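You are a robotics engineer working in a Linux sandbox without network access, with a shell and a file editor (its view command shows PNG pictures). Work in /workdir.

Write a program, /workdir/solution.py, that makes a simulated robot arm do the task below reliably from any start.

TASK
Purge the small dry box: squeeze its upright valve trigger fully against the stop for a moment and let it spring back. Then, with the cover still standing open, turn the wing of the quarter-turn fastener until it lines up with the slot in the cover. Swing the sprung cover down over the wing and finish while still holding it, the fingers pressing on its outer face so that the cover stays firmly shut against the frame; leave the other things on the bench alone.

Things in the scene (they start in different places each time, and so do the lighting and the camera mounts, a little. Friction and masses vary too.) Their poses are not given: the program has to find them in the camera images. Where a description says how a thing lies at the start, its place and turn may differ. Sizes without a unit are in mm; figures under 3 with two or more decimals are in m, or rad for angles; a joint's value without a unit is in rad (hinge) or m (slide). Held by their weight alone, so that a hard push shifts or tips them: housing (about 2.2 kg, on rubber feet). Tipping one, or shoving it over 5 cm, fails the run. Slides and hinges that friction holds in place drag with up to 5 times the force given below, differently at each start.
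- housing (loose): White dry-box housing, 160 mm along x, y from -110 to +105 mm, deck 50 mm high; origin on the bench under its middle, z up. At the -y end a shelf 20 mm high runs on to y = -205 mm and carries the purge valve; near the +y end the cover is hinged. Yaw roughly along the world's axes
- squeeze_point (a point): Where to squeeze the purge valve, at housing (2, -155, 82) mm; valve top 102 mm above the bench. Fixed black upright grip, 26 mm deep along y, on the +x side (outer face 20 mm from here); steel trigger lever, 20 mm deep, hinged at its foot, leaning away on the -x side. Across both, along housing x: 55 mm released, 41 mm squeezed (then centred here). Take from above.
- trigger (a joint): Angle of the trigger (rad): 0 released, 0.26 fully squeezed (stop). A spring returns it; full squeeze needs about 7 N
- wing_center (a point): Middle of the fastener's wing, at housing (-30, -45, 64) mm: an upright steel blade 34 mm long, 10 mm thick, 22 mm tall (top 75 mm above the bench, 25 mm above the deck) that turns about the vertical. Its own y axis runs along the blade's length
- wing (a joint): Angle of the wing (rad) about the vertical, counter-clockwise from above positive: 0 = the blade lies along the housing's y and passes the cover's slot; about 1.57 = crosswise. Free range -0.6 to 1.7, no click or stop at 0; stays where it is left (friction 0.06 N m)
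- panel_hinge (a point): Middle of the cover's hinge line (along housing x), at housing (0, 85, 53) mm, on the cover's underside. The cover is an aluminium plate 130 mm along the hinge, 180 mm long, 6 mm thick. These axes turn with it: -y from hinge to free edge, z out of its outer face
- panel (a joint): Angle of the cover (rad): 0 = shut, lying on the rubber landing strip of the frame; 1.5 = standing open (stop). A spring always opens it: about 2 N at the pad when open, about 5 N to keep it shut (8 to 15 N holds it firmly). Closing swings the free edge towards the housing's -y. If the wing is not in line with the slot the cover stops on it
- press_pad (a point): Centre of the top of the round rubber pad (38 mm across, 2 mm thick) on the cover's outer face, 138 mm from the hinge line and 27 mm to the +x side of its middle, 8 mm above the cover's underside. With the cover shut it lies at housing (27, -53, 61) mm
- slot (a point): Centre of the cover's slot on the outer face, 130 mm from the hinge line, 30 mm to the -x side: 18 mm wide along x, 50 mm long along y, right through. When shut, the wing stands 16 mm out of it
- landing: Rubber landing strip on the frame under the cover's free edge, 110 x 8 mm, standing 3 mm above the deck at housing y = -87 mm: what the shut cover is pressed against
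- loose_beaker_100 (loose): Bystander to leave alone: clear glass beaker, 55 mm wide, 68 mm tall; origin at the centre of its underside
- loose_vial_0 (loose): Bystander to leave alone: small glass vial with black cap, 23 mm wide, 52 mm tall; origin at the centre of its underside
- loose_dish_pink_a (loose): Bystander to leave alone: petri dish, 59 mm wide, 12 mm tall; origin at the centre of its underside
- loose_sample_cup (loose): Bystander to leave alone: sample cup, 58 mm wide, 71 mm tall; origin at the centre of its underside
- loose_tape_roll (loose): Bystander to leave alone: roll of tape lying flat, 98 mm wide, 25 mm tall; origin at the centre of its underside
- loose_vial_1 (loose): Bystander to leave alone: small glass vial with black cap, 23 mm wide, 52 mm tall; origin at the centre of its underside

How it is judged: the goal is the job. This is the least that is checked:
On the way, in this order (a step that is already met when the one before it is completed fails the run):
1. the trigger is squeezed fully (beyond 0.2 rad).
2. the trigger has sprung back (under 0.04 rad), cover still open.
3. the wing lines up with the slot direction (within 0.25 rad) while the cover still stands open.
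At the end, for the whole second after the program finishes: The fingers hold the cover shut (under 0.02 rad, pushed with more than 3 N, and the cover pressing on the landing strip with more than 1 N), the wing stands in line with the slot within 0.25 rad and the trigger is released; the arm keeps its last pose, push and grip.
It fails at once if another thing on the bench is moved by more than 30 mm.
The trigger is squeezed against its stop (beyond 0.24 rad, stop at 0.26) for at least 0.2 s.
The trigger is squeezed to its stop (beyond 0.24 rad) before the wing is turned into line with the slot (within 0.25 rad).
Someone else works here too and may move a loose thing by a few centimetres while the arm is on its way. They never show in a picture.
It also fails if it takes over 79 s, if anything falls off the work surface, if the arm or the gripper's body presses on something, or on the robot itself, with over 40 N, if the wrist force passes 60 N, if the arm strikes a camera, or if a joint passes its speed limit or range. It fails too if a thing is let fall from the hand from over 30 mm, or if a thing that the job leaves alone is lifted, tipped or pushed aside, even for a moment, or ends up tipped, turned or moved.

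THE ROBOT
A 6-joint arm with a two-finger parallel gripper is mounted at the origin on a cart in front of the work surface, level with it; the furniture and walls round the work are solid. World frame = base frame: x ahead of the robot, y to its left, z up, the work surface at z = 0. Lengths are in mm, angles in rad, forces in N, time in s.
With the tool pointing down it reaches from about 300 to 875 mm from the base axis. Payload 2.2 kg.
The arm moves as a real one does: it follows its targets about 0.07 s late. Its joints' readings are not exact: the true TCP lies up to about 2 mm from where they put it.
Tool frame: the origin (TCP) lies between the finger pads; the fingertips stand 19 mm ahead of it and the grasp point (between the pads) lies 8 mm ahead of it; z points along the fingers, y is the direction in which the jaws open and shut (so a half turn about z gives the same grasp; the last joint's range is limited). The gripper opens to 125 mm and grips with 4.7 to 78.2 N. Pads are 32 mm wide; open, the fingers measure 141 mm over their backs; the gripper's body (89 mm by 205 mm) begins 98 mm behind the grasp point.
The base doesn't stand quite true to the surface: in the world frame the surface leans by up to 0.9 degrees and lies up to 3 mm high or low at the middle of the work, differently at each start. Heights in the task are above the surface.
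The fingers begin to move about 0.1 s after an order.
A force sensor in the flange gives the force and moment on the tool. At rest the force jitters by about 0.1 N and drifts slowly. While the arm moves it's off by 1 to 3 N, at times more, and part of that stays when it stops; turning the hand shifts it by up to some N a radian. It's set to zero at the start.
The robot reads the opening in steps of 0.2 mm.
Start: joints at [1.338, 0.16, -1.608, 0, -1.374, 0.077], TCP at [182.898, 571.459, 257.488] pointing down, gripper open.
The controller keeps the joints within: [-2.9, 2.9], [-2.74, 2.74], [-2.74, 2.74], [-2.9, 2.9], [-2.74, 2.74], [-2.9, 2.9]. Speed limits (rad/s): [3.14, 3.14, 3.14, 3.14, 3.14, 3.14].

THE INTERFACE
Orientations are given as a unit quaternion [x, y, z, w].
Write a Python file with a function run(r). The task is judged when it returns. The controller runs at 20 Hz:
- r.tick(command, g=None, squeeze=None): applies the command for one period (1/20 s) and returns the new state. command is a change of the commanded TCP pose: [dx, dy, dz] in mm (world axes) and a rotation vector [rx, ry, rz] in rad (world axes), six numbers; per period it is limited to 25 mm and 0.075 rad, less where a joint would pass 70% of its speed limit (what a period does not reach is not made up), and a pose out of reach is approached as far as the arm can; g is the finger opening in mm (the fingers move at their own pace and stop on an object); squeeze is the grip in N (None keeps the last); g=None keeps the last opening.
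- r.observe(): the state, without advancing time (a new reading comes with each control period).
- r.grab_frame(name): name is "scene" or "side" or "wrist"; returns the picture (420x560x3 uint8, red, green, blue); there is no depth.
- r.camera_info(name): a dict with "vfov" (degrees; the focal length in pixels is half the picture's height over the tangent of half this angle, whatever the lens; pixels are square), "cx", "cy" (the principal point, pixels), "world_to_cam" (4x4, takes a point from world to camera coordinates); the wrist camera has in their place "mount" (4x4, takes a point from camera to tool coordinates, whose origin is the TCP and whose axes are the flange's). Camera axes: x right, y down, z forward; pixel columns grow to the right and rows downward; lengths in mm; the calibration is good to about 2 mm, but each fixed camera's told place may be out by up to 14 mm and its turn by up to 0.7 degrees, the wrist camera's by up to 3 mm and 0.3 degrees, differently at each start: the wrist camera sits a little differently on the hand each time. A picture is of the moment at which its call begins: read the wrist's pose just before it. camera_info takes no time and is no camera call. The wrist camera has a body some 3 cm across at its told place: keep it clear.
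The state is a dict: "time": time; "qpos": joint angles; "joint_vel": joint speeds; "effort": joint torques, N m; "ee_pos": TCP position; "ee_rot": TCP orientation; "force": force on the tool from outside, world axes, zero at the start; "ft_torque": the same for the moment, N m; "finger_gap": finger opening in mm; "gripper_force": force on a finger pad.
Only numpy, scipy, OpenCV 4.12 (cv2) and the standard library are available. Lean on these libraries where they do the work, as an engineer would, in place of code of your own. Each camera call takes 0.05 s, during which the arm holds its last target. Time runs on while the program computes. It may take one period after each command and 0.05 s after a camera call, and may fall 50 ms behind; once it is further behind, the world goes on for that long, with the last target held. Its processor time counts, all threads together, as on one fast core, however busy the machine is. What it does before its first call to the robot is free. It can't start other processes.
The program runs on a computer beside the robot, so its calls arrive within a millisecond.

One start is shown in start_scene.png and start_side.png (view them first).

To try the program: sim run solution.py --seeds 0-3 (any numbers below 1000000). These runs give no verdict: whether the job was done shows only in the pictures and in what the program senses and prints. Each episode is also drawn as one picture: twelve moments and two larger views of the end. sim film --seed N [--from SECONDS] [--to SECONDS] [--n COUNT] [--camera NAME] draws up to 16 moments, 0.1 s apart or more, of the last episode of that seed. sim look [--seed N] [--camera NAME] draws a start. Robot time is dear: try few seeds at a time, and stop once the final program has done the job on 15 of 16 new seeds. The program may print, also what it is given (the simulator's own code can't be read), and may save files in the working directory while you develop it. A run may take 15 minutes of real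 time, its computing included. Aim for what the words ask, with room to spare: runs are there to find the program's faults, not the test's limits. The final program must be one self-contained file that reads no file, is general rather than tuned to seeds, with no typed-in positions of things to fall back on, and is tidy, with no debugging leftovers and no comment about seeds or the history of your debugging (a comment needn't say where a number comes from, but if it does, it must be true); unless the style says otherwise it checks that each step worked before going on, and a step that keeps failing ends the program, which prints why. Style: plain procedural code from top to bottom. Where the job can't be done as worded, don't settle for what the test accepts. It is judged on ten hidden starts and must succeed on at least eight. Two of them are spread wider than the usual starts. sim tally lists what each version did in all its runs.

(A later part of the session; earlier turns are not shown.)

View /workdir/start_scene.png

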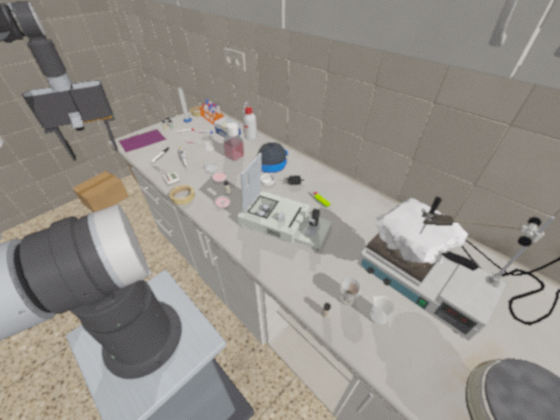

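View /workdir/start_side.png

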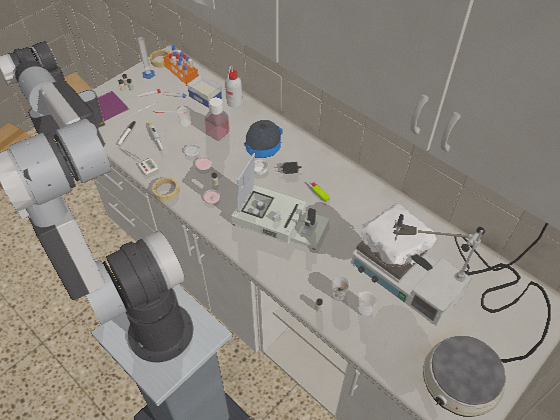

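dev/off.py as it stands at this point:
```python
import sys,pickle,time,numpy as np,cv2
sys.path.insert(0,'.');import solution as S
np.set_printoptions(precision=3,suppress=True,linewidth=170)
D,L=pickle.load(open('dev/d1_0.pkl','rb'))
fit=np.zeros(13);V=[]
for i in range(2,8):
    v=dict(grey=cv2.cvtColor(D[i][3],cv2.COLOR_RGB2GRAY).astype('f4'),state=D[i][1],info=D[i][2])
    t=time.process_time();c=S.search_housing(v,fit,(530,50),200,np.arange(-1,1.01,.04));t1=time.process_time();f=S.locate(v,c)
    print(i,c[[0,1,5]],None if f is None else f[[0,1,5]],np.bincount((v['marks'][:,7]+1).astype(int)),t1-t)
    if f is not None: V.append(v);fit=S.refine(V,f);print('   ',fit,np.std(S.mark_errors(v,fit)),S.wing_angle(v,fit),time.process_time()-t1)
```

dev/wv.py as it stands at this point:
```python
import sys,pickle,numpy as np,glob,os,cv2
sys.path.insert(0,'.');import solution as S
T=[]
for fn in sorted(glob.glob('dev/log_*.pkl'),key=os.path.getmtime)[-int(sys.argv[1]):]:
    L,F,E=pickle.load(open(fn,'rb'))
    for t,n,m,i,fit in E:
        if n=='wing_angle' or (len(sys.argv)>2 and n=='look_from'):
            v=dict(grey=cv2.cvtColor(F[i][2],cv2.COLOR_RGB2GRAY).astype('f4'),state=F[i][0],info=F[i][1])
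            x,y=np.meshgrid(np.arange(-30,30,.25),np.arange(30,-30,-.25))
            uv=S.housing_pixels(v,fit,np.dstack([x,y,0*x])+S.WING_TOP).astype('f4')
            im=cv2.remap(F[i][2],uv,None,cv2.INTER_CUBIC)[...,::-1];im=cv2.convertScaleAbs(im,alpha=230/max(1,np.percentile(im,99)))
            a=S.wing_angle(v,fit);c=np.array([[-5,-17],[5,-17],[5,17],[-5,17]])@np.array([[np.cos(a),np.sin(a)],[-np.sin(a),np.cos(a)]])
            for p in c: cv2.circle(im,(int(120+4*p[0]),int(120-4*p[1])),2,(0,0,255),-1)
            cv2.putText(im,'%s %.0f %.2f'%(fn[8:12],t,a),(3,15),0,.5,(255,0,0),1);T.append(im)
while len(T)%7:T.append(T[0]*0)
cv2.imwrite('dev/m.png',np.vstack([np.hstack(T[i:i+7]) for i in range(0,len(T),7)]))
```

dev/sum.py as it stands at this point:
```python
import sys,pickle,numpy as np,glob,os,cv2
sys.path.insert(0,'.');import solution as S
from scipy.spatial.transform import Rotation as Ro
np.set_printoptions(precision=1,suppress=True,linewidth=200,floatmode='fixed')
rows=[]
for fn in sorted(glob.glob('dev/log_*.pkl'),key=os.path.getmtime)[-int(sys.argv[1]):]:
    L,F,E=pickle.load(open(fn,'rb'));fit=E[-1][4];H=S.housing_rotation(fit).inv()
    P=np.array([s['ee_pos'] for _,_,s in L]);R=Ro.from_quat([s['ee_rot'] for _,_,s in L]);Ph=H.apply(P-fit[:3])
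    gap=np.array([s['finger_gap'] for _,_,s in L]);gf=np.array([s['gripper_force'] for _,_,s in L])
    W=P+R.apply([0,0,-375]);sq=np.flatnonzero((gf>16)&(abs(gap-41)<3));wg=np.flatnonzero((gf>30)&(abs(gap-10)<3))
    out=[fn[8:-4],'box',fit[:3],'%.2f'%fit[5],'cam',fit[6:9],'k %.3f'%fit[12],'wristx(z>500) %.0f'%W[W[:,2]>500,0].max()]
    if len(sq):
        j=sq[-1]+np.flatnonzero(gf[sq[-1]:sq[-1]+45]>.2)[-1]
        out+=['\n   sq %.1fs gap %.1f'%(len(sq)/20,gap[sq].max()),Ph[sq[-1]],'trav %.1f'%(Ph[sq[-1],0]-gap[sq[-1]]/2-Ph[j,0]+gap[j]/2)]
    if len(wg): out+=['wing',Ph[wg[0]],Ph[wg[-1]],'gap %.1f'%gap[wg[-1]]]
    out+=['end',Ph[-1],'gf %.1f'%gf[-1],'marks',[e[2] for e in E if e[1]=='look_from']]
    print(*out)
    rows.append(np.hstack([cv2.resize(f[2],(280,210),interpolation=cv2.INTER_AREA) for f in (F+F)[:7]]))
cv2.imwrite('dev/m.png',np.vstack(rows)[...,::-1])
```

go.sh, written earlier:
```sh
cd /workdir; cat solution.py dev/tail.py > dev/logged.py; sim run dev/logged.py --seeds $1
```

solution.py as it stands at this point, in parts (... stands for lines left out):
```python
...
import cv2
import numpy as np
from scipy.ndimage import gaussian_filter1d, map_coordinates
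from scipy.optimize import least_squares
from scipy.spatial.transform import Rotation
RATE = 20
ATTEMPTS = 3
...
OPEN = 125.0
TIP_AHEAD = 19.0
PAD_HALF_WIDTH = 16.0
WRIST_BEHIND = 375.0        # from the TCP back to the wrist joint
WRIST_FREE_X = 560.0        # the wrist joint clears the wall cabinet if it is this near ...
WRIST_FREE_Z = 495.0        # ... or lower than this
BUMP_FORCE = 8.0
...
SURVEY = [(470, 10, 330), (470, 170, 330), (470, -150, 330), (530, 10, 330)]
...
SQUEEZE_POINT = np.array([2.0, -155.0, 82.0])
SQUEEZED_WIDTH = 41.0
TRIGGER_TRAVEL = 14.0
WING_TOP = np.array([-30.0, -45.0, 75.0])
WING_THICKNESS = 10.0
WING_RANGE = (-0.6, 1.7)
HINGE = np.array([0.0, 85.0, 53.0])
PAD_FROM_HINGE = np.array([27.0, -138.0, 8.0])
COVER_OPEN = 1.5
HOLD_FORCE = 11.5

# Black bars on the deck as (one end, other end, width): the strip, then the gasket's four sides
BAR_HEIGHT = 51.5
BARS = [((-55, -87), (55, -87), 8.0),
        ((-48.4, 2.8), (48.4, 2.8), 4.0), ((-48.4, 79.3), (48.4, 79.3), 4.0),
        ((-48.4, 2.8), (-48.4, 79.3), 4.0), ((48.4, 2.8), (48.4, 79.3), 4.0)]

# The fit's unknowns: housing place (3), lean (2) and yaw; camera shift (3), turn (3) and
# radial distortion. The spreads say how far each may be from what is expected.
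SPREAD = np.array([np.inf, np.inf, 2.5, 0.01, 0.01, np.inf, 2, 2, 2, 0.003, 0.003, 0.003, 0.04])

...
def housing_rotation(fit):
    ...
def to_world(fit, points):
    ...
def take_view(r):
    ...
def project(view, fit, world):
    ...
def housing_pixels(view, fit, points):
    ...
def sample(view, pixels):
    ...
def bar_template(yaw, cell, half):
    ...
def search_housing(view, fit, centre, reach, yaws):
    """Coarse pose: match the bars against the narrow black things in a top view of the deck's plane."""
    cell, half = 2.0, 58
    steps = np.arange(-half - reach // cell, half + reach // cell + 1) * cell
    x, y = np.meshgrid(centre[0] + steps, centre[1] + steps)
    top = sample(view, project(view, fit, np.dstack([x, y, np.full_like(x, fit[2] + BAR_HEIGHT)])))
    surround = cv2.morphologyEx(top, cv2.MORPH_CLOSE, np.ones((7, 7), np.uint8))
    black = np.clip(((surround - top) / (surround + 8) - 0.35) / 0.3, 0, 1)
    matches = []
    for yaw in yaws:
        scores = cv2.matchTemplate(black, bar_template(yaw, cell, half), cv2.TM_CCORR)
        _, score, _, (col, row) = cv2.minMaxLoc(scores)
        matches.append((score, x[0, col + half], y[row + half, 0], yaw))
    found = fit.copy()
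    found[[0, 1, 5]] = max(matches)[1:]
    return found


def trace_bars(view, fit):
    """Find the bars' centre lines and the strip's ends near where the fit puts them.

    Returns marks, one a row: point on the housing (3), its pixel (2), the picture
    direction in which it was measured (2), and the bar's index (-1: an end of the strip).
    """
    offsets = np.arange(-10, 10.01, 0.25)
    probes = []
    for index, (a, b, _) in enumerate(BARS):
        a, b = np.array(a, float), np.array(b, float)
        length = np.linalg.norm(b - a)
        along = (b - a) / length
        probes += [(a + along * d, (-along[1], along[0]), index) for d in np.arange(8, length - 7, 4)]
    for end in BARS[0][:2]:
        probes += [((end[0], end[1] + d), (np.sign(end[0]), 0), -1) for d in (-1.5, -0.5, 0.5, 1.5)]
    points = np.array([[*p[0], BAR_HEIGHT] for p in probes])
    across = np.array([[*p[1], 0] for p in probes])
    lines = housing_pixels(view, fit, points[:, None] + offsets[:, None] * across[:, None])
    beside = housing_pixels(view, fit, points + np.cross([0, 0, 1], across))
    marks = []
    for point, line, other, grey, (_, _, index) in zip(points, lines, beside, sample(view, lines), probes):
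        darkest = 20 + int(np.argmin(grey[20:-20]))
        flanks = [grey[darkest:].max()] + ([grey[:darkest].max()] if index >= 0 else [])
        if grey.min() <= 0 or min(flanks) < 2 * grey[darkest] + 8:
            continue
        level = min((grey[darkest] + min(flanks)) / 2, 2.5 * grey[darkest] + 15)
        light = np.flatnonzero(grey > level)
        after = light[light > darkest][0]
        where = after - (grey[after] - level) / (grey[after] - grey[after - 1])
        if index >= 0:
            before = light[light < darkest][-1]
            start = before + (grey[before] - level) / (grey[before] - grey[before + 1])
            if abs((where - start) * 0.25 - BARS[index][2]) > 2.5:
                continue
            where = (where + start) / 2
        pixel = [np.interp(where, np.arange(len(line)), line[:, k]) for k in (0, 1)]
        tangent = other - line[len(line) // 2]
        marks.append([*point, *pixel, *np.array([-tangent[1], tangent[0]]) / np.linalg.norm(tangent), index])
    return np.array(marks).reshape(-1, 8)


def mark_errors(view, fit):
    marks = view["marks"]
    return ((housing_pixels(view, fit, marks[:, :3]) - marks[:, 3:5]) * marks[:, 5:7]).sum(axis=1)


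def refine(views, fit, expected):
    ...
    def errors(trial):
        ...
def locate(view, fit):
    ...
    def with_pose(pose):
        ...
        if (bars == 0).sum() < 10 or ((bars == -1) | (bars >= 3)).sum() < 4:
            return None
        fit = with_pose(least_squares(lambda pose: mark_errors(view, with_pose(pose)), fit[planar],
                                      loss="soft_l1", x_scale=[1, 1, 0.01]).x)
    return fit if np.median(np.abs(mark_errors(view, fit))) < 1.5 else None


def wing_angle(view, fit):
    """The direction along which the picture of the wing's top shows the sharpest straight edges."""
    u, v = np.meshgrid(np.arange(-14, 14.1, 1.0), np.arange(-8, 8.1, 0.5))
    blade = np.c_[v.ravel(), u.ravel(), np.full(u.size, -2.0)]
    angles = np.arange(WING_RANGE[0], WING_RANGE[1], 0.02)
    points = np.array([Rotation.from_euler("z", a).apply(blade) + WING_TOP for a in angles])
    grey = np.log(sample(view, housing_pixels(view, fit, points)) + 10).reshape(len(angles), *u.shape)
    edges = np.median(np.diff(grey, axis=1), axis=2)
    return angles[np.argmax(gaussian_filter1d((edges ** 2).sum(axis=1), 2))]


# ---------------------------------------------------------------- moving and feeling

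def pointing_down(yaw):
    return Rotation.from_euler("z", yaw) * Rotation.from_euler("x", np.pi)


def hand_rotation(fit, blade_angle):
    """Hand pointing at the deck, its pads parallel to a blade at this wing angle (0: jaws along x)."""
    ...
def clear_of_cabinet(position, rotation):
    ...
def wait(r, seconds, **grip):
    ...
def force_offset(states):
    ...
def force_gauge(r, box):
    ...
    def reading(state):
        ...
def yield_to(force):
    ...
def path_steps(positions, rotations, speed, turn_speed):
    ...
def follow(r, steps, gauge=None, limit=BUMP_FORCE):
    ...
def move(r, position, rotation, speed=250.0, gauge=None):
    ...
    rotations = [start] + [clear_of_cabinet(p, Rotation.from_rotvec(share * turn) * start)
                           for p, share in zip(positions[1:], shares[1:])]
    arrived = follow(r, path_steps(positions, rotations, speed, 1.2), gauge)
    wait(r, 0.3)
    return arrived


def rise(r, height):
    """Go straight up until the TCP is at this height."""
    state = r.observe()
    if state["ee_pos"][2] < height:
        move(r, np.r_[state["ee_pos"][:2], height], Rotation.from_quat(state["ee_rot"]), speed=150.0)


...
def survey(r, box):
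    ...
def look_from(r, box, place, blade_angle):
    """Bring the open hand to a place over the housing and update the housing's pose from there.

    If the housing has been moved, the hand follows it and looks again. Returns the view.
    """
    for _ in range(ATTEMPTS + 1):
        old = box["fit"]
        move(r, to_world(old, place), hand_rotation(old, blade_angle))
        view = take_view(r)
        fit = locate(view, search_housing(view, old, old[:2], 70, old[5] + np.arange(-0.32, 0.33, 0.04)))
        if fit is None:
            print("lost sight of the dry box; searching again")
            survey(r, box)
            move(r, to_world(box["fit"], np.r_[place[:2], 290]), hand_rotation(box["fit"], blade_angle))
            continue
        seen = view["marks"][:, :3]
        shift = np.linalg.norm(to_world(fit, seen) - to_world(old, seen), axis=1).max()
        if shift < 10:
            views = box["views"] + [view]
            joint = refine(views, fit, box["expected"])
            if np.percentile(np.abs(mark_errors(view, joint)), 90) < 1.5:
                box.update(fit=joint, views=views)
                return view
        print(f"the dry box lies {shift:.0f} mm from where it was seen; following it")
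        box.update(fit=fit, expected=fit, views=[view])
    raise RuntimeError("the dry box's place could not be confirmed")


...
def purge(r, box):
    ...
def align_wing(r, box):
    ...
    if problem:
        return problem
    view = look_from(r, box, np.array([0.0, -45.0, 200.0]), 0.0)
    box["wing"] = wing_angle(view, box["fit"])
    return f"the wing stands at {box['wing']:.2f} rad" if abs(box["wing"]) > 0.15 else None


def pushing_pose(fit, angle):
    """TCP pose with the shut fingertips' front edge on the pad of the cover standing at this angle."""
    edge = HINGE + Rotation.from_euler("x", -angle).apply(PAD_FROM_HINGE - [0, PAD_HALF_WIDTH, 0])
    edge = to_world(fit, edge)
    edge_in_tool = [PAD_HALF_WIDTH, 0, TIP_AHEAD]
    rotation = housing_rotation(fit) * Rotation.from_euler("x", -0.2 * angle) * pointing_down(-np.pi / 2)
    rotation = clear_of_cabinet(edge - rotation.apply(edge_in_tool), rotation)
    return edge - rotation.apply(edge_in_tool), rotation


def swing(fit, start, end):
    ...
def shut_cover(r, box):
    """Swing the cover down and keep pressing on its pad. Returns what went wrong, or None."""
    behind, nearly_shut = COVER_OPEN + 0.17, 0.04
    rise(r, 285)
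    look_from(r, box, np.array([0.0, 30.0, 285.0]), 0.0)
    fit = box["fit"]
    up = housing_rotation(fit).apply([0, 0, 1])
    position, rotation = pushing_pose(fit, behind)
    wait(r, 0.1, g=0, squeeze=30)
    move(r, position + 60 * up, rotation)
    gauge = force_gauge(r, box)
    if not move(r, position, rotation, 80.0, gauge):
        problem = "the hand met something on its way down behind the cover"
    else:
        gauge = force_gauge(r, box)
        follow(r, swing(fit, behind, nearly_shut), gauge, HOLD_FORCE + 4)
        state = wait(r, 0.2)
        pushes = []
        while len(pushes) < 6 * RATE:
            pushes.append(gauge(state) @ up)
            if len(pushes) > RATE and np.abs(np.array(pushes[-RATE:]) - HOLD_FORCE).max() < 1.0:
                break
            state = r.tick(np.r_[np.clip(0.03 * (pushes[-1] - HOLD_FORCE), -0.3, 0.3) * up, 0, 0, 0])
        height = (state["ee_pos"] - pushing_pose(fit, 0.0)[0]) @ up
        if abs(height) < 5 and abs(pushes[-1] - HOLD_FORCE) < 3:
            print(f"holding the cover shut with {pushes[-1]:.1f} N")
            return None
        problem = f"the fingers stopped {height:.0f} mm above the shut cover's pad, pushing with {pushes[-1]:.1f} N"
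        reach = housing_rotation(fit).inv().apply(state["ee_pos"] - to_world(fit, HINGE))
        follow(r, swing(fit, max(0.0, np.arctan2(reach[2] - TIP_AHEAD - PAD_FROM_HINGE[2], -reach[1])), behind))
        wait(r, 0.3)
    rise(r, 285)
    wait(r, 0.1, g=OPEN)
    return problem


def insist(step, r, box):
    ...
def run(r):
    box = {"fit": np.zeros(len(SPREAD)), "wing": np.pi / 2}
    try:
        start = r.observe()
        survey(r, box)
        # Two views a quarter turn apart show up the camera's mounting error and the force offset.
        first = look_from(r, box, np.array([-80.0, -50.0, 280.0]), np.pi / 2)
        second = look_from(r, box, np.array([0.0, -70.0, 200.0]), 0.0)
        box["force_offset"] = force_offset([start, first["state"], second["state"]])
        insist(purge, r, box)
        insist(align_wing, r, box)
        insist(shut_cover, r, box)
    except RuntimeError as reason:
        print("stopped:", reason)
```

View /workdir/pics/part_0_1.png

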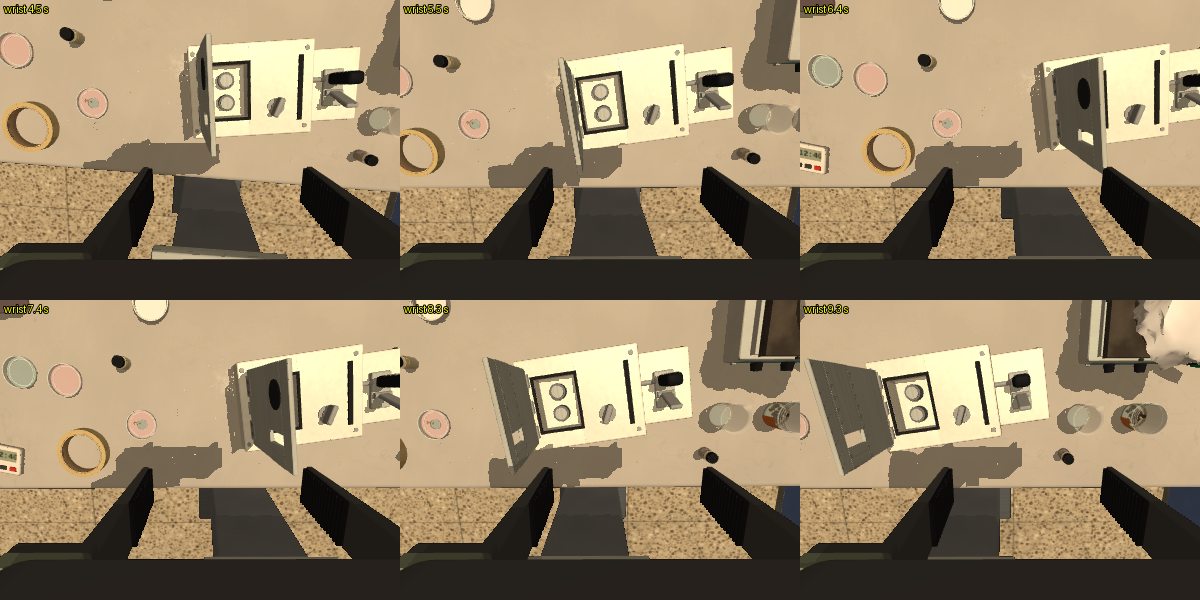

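```bash
cd /workdir; cat solution.py > dev/sv.py; cat >> dev/sv.py <<'E'
def run(r):
    import pickle
    rise(r,330);move(r,np.array(SURVEY[0],float),pointing_down(0),speed=300.0)
    v=take_view(r);pickle.dump(v,open('dev/sv_%d.pkl'%(int(v['grey'].astype('i8').sum())),'wb'))
E
sim run dev/sv.py --seeds 1 | head -3; cat > dev/sv_off.py <<'E'
import sys,pickle,numpy as np,glob,cv2
sys.path.insert(0,'.');import solution as S
np.set_printoptions(precision=2,suppress=True,linewidth=200)
for fn in glob.glob('dev/sv_*.pkl'):
    v=pickle.load(open(fn,'rb'));c=S.search_housing(v,np.zeros(13),(530,50),200,np.arange(-1,1.01,.04));f=S.locate(v,c)
    print(c[[0,1,5]],f,np.bincount((v['marks'][:,7]+1).astype(int)))
    o=np.arange(-10,11.)
    for p,d in [((0,-87),(0,1)),((0,2.8),(0,1)),((48.4,40),(1,0)),((-48.4,40),(1,0)),((0,79.3),(0,1)),((55,-87),(1,0))]:
        print(S.sample(v,S.housing_pixels(v,c,np.c_[np.array(p)+o[:,None]*d,0*o+51.5])).round())
    cv2.imwrite('dev/m.png',cv2.resize(v['grey'],None,fx=2.5,fy=2.5,interpolation=cv2.INTER_CUBIC))
E
python3 dev/sv_off.py
```

View /workdir/dev/m.png

```text
seed 1: ran (6.7 s)
  peaks (forces smoothed over 0.04 s; joint_speed as a share of its limit): {'wrist_N': 1.13, 'joint_speed': 0.18}
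seed 1 drawn, picture: /workdir/pics/film_9_1.png
[522.   -10.     0.16] [520.82  -8.98   0.     0.     0.     0.15   0.     0.     0.     0.     0.     0.     0.  ] [ 8 24  0 10]
[192. 192. 193. 193. 194. 189. 172. 143. 106.  80.  71.  68.  68.  70.  73.  99. 139. 173. 189. 192. 193.]
[191. 191. 190. 191. 191. 190. 187. 175. 147. 108.  82.  70.  69.  75.  83.  91. 101. 112. 118. 120. 120.]
[186. 168. 141. 122. 119. 115. 105.  89.  72.  64.  65.  92. 139. 175. 190. 193. 193. 193. 193. 193. 193.]
[190. 191. 190. 190. 191. 189. 179. 152. 111.  72.  59.  59.  67.  82.  93.  99. 106. 121. 155. 177. 188.]
[189. 189. 189. 185. 172. 142. 113.  91.  74.  61.  55.  57.  76. 107. 142. 135. 123. 111. 100.  86.  80.]
[ 69.  68.  68.  68.  68.  69.  72.  91. 130. 173. 189. 191. 192. 192. 192. 192. 192. 192. 192. 191. 192.]
[ WARN:0@0.732] global loadsave.cpp:1063 imwrite_ Unsupported depth image for selected encoder is fallbacked to CV_8U.
```

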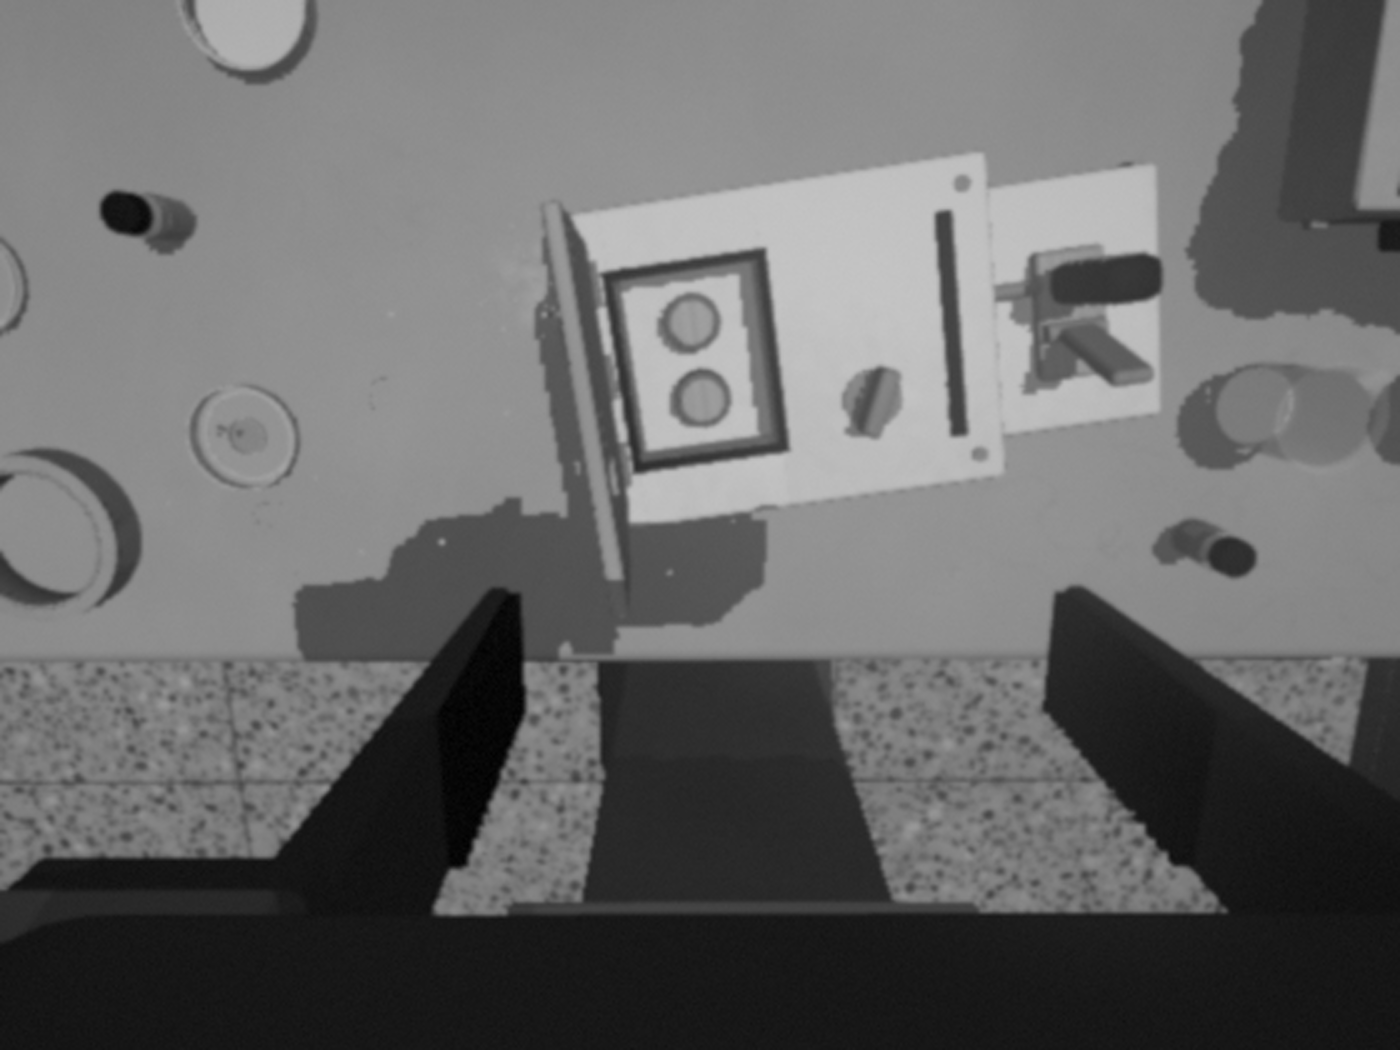

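```bash
cd /workdir; python3 - <<'E'
s=open('solution.py').read()
def rep(a,b):
    global s
    assert s.count(a)==1,a
    s=s.replace(a,b)
def between(a,b,new):
    global s
    i=s.index(a);j=s.index(b,i);s=s[:i]+new+s[j:]
between("def trace_bars","def mark_errors",'''def edge_beyond(grey, dark, reach):
    """Where a profile, followed from inside a bar, turns light within reach; None if it doesn't."""
    light = grey[:reach + 1].max()
    if light < 1.25 * dark + 6:
        return None
    level = (dark + light) / 2
    after = int(np.argmax(grey > level))
    return after - (grey[after] - level) / (grey[after] - grey[after - 1]) if after else None


def bar_middle(grey, width):
    """Index of the middle of a dark bar, about this many samples wide, in a profile; or None."""
    reach = int(width / 2 + 3 / PROFILE_STEP)
    middle = reach + int(np.argmin(gaussian_filter1d(grey, width / 4)[reach:-reach]))
    after = edge_beyond(grey[middle:], grey[middle], reach)
    before = edge_beyond(grey[middle::-1], grey[middle], reach)
    if after is None or before is None or abs(after + before - width) > 2.5 / PROFILE_STEP:
        return None
    return middle + (after - before) / 2


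def bar_end(grey):
    """Index at which a profile that starts on a bar leaves it; or None."""
    return edge_beyond(grey, np.median(grey[:len(grey) // 4]), len(grey) * 3 // 4)


def trace_bars(view, fit):
    """Find the bars' centre lines and the strip's ends near where the fit puts them.

    Returns marks, one a row: point on the housing (3), its pixel (2), the picture
    direction in which it was measured (2), and the bar's index (-1: an end of the strip).
    """
    offsets = np.arange(-11, 11.01, PROFILE_STEP)
    probes = []
    for index, (a, b, _) in enumerate(BARS):
        length = np.linalg.norm(np.subtract(b, a))
        along = np.subtract(b, a) / length
        probes += [(a + along * d, (-along[1], along[0]), index) for d in np.arange(8, length - 7, 4)]
    for end in BARS[0][:2]:
        probes += [((end[0], end[1] + d), (np.sign(end[0]), 0), -1) for d in (-1.5, -0.5, 0.5, 1.5)]
    points = np.array([[*p[0], BAR_HEIGHT] for p in probes])
    across = np.array([[*p[1], 0] for p in probes])
    lines = housing_pixels(view, fit, points[:, None] + offsets[:, None] * across[:, None])
    beside = housing_pixels(view, fit, points + np.cross([0, 0, 1], across))
    marks = []
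    for point, line, other, grey, (_, _, index) in zip(points, lines, beside, sample(view, lines), probes):
        where = bar_end(grey) if index < 0 else bar_middle(grey, BARS[index][2] / PROFILE_STEP)
        if where is not None:
            pixel = [np.interp(where, np.arange(len(line)), line[:, k]) for k in (0, 1)]
            tangent = other - line[len(line) // 2]
            marks.append([*point, *pixel, *np.array([-tangent[1], tangent[0]]) / np.linalg.norm(tangent), index])
    return np.array(marks).reshape(-1, 8)


''')
rep("BAR_HEIGHT = 51.5\n","BAR_HEIGHT = 51.5\nPROFILE_STEP = 0.25\n")
rep("- 0.35) / 0.3, 0, 1)","- 0.25) / 0.35, 0, 1)")
between("def wing_angle","# ------",'''def wing_angle(view, fit):
    """The wing angle at which most of the edges seen on the blade's top run along the blade."""
    along, across = np.meshgrid(np.arange(-14, 14.1, 1.0), np.arange(-6.5, 6.6, 1.0))
    blade = np.c_[across.ravel(), along.ravel(), np.full(along.size, -2.0)]
    angles = np.arange(WING_RANGE[0], WING_RANGE[1], 0.02)
    points = np.array([Rotation.from_euler("z", a).apply(blade) + WING_TOP for a in angles])
    grey = sample(view, housing_pixels(view, fit, points)).reshape(len(angles), *along.shape)
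    crosswise, lengthwise = np.gradient(gaussian_filter1d(grey, 1.5, axis=2), axis=(1, 2))
    # Every edge has one vote at most, so that hard shadows don't outweigh a faint blade.
    votes = crosswise ** 2 / (crosswise ** 2 + 16 * lengthwise ** 2 + 1)
    return angles[np.argmax(gaussian_filter1d(votes.sum(axis=(1, 2)), 2))]


''')
open('solution.py','w').write(s)
E
python3 dev/sv_off.py 2>&1| head -1; python3 dev/off.py; python3 dev/wv.py 1 all
```

View /workdir/dev/m.png

```text
[ WARN:0@0.831] global loadsave.cpp:1063 imwrite_ Unsupported depth image for selected encoder is fallbacked to CV_8U.
2 [502.   116.     0.28] [502.24  115.615   0.289] [ 8 24 13 21  4 16] 0.244193141
Traceback (most recent call last):
  File "/workdir/dev/off.py", line 10, in <module>
    if f is not None: V.append(v);fit=S.refine(V,f);print('   ',fit,np.std(S.mark_errors(v,fit)),S.wing_angle(v,fit),time.process_time()-t1)
                                      ~~~~~~~~^^^^^
TypeError: refine() missing 1 required positional argument: 'expected'
```

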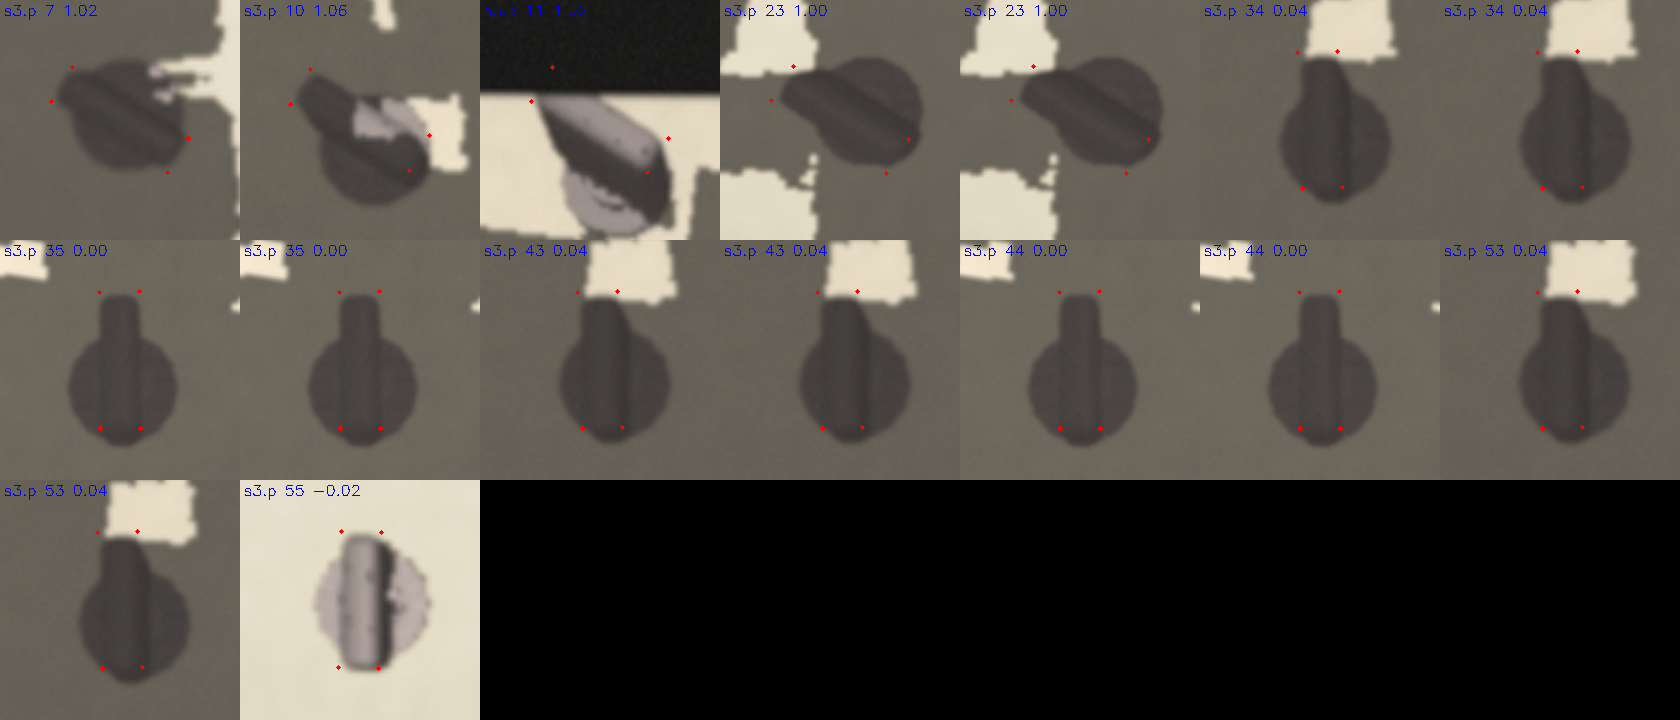

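```bash
cd /workdir; python3 - <<'E'
s=open('solution.py').read()
def rep(a,b):
    global s
    assert s.count(a)==1,a
    s=s.replace(a,b)
def between(a,b,new):
    global s
    i=s.index(a);j=s.index(b,i);s=s[:i]+new+s[j:]
rep('''            if np.percentile(np.abs(mark_errors(view, joint)), 90) < 1.5:
''','''            together, alone = (np.percentile(np.abs(mark_errors(view, f)), 90) for f in (joint, fit))
            if together < alone + 1.0:
''')
rep('''def rise(r, height):''','''def close_gently(r, gauge, openings):
    """Step the fingers through the openings, centring the hand on what they hold.

    Returns the gaps read on the way, or None if the hand began to shove the thing.
    """
    state, gaps = r.observe(), []
    for opening in openings:
        state = r.tick(np.r_[yield_to(gauge(state))[:2], 0, 0, 0, 0], g=opening)
        gaps.append(state["finger_gap"])
        if np.linalg.norm(gauge(state)) > 2 * BUMP_FORCE:
            return None
    return np.array(gaps)


def rise(r, height):''')
between("def purge","def pushing_pose",'''def squeeze_trigger(r, box):
    """With the hand round the valve: squeeze, hold, let go. Returns what went wrong, or None."""
    jaw_axis = housing_rotation(box["fit"]).apply([1, 0, 0])

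    def lever_place(state):
        return state["ee_pos"] @ jaw_axis - state["finger_gap"] / 2

    openings = np.r_[np.arange(100, 50, -2.5), np.arange(50, 38, -0.4), np.full(RATE, 25)]
    gaps = close_gently(r, force_gauge(r, box), openings)
    if gaps is None:
        return "the fingers closed off centre"
    if np.abs(gaps[-RATE // 2:] - SQUEEZED_WIDTH).max() > 0.9:
        return f"the fingers stopped at {gaps[-1]:.1f} mm, not on the fully squeezed valve"
    # A trigger that springs back keeps pressing on its finger all the way out.
    stop, travel = lever_place(r.observe()), 0.0
    for opening in np.arange(42, 95, 1.5):
        state = r.tick(np.zeros(6), g=opening)
        if state["gripper_force"] > 0.2:
            travel = stop - lever_place(state)
    return None if travel > TRIGGER_TRAVEL - 1 else f"the trigger sprang back only {travel:.1f} mm"


def purge(r, box):
    """Work the purge valve from above. Returns what went wrong, or None."""
    hover = SQUEEZE_POINT + [0, 0, 68]
    look_from(r, box, hover, 0.0)
    fit = box["fit"]
    wait(r, 0.3, g=105, squeeze=18)
    if move(r, to_world(fit, SQUEEZE_POINT + [0, 0, 9]), hand_rotation(fit, 0.0), 80.0, force_gauge(r, box)):
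        problem = squeeze_trigger(r, box)
    else:
        problem = "the hand met something on its way down to the valve"
    wait(r, 0.4, g=105)
    rise(r, to_world(fit, hover)[2])
    wait(r, 0.1, g=OPEN)
    return problem


def turn_wing(r, box):
    """With the hand round the wing: grip it and turn it to zero. Returns what went wrong, or None."""
    gauge = force_gauge(r, box)
    gaps = close_gently(r, gauge, np.r_[np.arange(50, 18, -3), np.arange(18, 7, -0.6), np.zeros(6)])
    if gaps is None:
        return "the fingers closed off centre"
    state = wait(r, 0.2, squeeze=35)
    ends = [hand_rotation(box["fit"], box["wing"]), hand_rotation(box["fit"], 0.0)]
    # The hand gives way while it turns, so that it turns about the wing's own axis.
    for step in np.vstack([path_steps(np.zeros((2, 3)), ends, 1.0, 0.8), np.zeros((6, 6))]):
        state = r.tick(step + np.r_[yield_to(gauge(state)), 0, 0, 0])
        if np.linalg.norm(gauge(state)) > 2 * BUMP_FORCE:
            return "the wing resisted"
    box["wing"] = 0.0
    if abs(state["finger_gap"] - WING_THICKNESS) > 2:
        return f"the fingers stood {state['finger_gap']:.1f} mm apart, not flat on the wing"
    return None


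def align_wing(r, box):
    """Bring the wing into line with the slot. Returns what went wrong, or None."""
    hover = WING_TOP + [0, 0, 70]
    view = look_from(r, box, hover, box["wing"])
    fit = box["fit"]
    box["wing"] = min(wing_angle(view, fit), WING_RANGE[1] - 0.1)
    rotation = hand_rotation(fit, box["wing"])
    wait(r, 0.1, g=55, squeeze=15)
    move(r, to_world(fit, WING_TOP + [0, 0, 35]), rotation, 120.0)
    if move(r, to_world(fit, WING_TOP + [0, 0, 3]), rotation, 60.0, force_gauge(r, box)):
        problem = turn_wing(r, box)
    else:
        problem = "the hand met something on its way down to the wing"
    wait(r, 0.6, g=55)
    rise(r, to_world(fit, hover)[2])
    wait(r, 0.1, g=OPEN)
    if problem:
        return problem
    # The hand's shadow can blur the wing in one view, so a bad reading gets a second view.
    for place in (hover + [-20, 0, 30], hover + [20, 30, 70]):
        box["wing"] = wing_angle(look_from(r, box, place, 0.0), box["fit"])
        if abs(box["wing"]) < 0.13:
            return None
    return f"the wing stands at {box['wing']:.2f} rad"


''')
rep("abs(height) < 5","abs(height) < 7")
open('solution.py','w').write(s)
E
sed -i 's/S.refine(V,f)/S.refine(V,f,np.zeros(13))/' dev/off.py; python3 dev/off.py | tail -4; python3 dev/sv_off.py 2>/dev/null| head -1;  sh dev/go.sh 5-8 | grep -v -e drawn -e printed; python3 dev/sum.py 4; cp dev/m.png dev/m2.png; python3 dev/wv.py 4
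```

View /workdir/dev/m2.png

View /workdir/dev/m.png

```text
6 [504.   116.     0.28] [504.236 114.437   0.29 ] [ 8 24] 0.21815718100000003
    [504.865 114.11    1.393  -0.013  -0.006   0.286   2.069   0.108   0.476  -0.001   0.001   0.002   0.019] 0.1747640901079981 -0.07999999999999952 0.11526754500000003
7 [504.   116.     0.28] [504.861 114.534   0.288] [ 4 22 16  0 16  5] 0.26452776499999997
    [505.105 114.141   1.486  -0.014  -0.005   0.284   1.869   0.721   0.69   -0.     -0.      0.004   0.018] 0.2361099522916515 1.4400000000000017 0.13810399999999978
[522.   -10.     0.16] [521.01  -8.95   0.     0.     0.     0.15   0.     0.     0.     0.     0.     0.     0.  ] [ 8 24 21 21 16 16]
seed 5: ran (48.95 s, 0.45 s of it while the program computed)
  peaks (forces smoothed over 0.04 s; joint_speed as a share of its limit): {'wrist_N': 11.21, 'joint_speed': 0.31}
    5.5 survey (None, array([499.229,  -6.505,   0.   ,  -0.111]))
    19.8 purge (None, array([497.025,  -5.535,  -2.147,  -0.111]))
    22.6 wing_angle 0.98
    32.9 wing_angle 0.0
    32.9 align_wing (None, array([496.706,  -5.325,  -2.067,  -0.112]))
    holding the cover shut with 11.8 N
    47.6 shut_cover (None, array([496.636,  -5.639,  -1.927,  -0.113]))
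    dev/log_78249895.pkl
seed 6: ran (49.83 s, 0.53 s of it while the program computed)
  peaks (forces smoothed over 0.04 s; joint_speed as a share of its limit): {'wrist_N': 12.18, 'joint_speed': 0.31}
    5.5 survey (None, array([469.132, 127.481,   0.   ,   0.025]))
    20.0 purge (None, array([471.255, 126.516,   2.737,   0.023]))
    22.7 wing_angle 1.56
    33.6 wing_angle 0.02
    33.6 align_wing (None, array([471.163, 126.657,   1.882,   0.022]))
    holding the cover shut with 11.4 N
    48.5 shut_cover (None, array([471.246, 126.228,   2.759,   0.019]))
    dev/log_65930090.pkl
seed 7: ran (49.22 s, 0.47 s of it while the program computed)
  peaks (forces smoothed over 0.04 s; joint_speed as a share of its limit): {'wrist_N': 11.94, 'joint_speed': 0.31}
    5.5 survey (None, array([519.53 , 170.812,   0.   ,   0.134]))
    20.0 purge (None, array([522.904, 169.034,   2.295,   0.126]))
    22.7 wing_angle 1.14
    33.2 wing_angle 0.0
    33.2 align_wing (None, array([522.371, 169.102,   2.187,   0.127]))
    holding the cover shut with 11.4 N
    47.9 shut_cover (None, array([522.602, 168.745,   2.962,   0.123]))
    dev/log_64781669.pkl
seed 8: ran (50.28 s, 0.43 s of it while the program computed)
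  peaks (forces smoothed over 0.04 s; joint_speed as a share of its limit): {'wrist_N': 11.86, 'joint_speed': 0.32}; upsets: ['housing was moved 16 mm at 8.6 s']
    5.5 survey (None, array([583.902,  51.48 ,   0.   ,   0.02 ]))
    the dry box lies 18 mm from where it was seen; following it
    20.3 purge (None, array([594.499,  65.611,  -0.947,   0.019]))
    23.0 wing_angle 1.48
    33.9 wing_angle 0.0
    33.9 align_wing (None, array([593.721,  64.103,  -2.903,   0.018]))
    holding the cover shut with 11.4 N
    49.0 shut_cover (None, array([593.818,  64.085,  -2.089,   0.017]))
    dev/log_75891159.pkl
4 run
65930090 box [471.2 126.2   2.8] 0.02 cam [0.1 1.2 1.7] k 0.004 wristx(z>500) 500 
   sq 1.3s gap 41.0 [   2.1 -154.7   91.3] trav 16.4 wing [-30.1 -44.2  77.5] [-29.7 -43.6  77.5] gap 9.8 end [ 27.2 -52.8  80.6] gf 5.8 marks [102, 106, 32, 102, 88, 106]
78249895 box [496.6  -5.6  -1.9] -0.11 cam [-1.3  1.4 -1.3] k 0.016 wristx(z>500) 551 
   sq 1.2s gap 40.8 [   1.5 -154.8   91.2] trav 16.4 wing [-29.8 -44.4  77.5] [-29.9 -44.3  77.5] gap 9.8 end [ 27.3 -52.7  81.5] gf 5.4 marks [91, 106, 32, 101, 88, 106]
75891159 box [593.8  64.1  -2.1] 0.02 cam [1.8 1.7 0.2] k 0.037 wristx(z>500) 560 
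   sq 1.2s gap 40.8 [   1.6 -153.7   93.1] trav 16.4 wing [-30.1 -44.6  78.8] [-29.9 -44.2  78.8] gap 9.8 end [ 27.0 -52.7  81.9] gf 5.5 marks [96, 102, 32, 100, 88, 103]
64781669 box [522.6 168.7   3.0] 0.12 cam [0.3 3.2 0.9] k -0.005 wristx(z>500) 548 
   sq 1.3s gap 41.0 [   1.5 -155.1   90.4] trav 16.4 wing [-29.9 -44.3  76.9] [-29.9 -44.2  76.9] gap 9.8 end [ 27.3 -52.7  81.3] gf 5.8 marks [92, 106, 32, 102, 88, 106]
```

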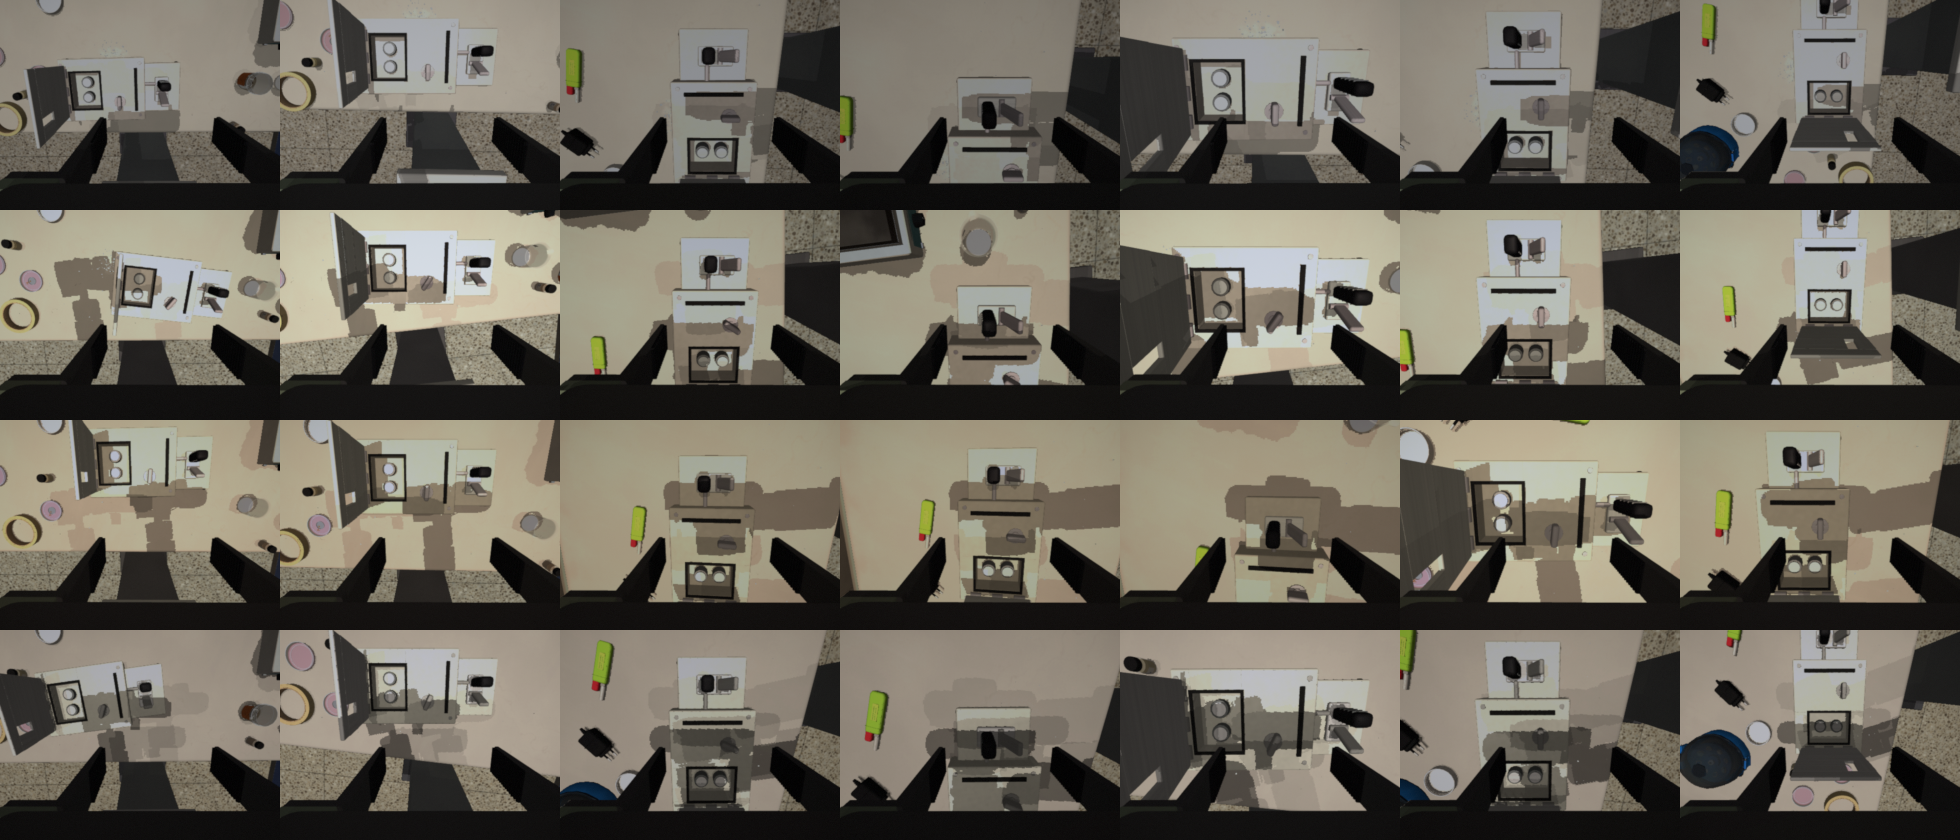

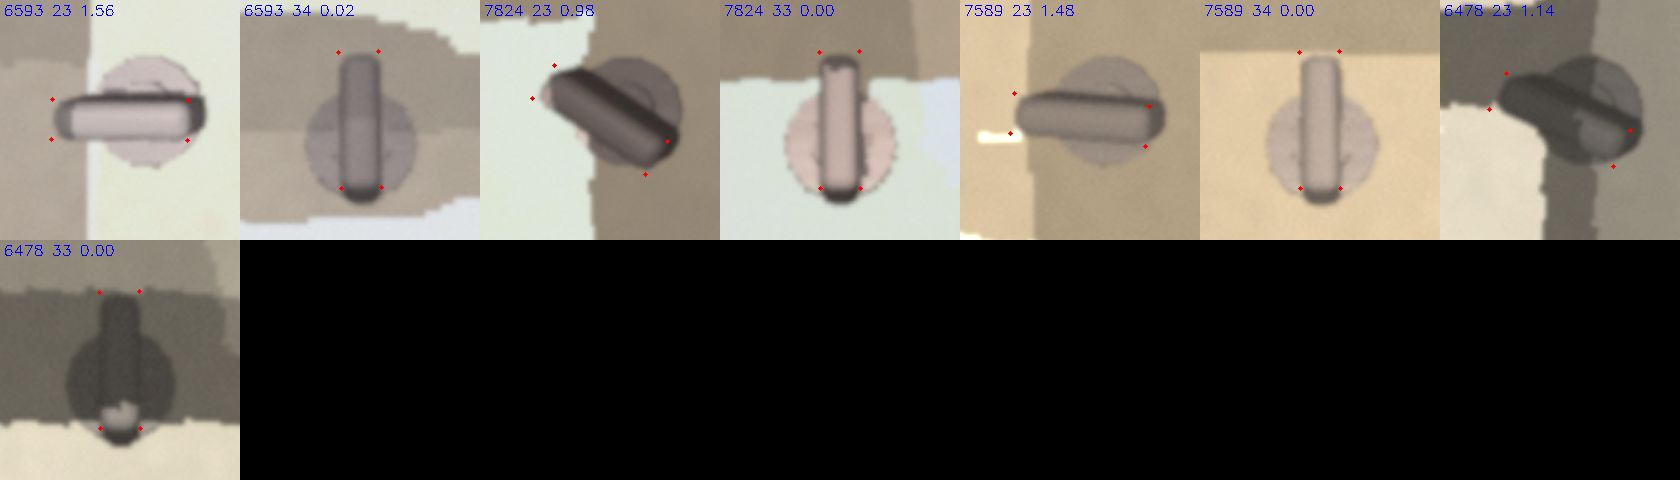

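```bash
cd /workdir; python3 - <<'E'
s=open('solution.py').read()
a='''    box = {"fit": np.zeros(len(SPREAD)), "wing": np.pi / 2}
'''
assert a in s
s=s.replace(a,'''    # What is known so far. The wing counts as crosswise only for choosing the first view of it.
'''+a)
open('solution.py','w').write(s)
E
python3 -m pyflakes solution.py 2>/dev/null; awk 'length>120' solution.py
for s in $(seq 100 147); do sim look --seed $s --camera side >/dev/null; done; python3 -c "
import cv2,numpy as np
T=[]
for s in range(100,148):
  im=cv2.imread(f'pics/look_{s}.png')[120:320,170:380].copy();cv2.putText(im,str(s),(3,190),0,.6,(0,0,255),2);T.append(im)
cv2.imwrite('dev/m.png',np.vstack([np.hstack(T[i:i+8]) for i in range(0,48,8)]))"
```

View /workdir/dev/m.png

```text
[ WARN:0@0.031] global loadsave.cpp:275 findDecoder imread_('pics/look_100.png'): can't open/read file: check file path/integrity
Traceback (most recent call last):
  File "<string>", line 5, in <module>
    im=cv2.imread(f'pics/look_{s}.png')[120:320,170:380].copy();cv2.putText(im,str(s),(3,190),0,.6,(0,0,255),2);T.append(im)
       ~~~~~~~~~~~~~~~~~~~~~~~~~~~~~~~~^^^^^^^^^^^^^^^^^
TypeError: 'NoneType' object is not subscriptable
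```

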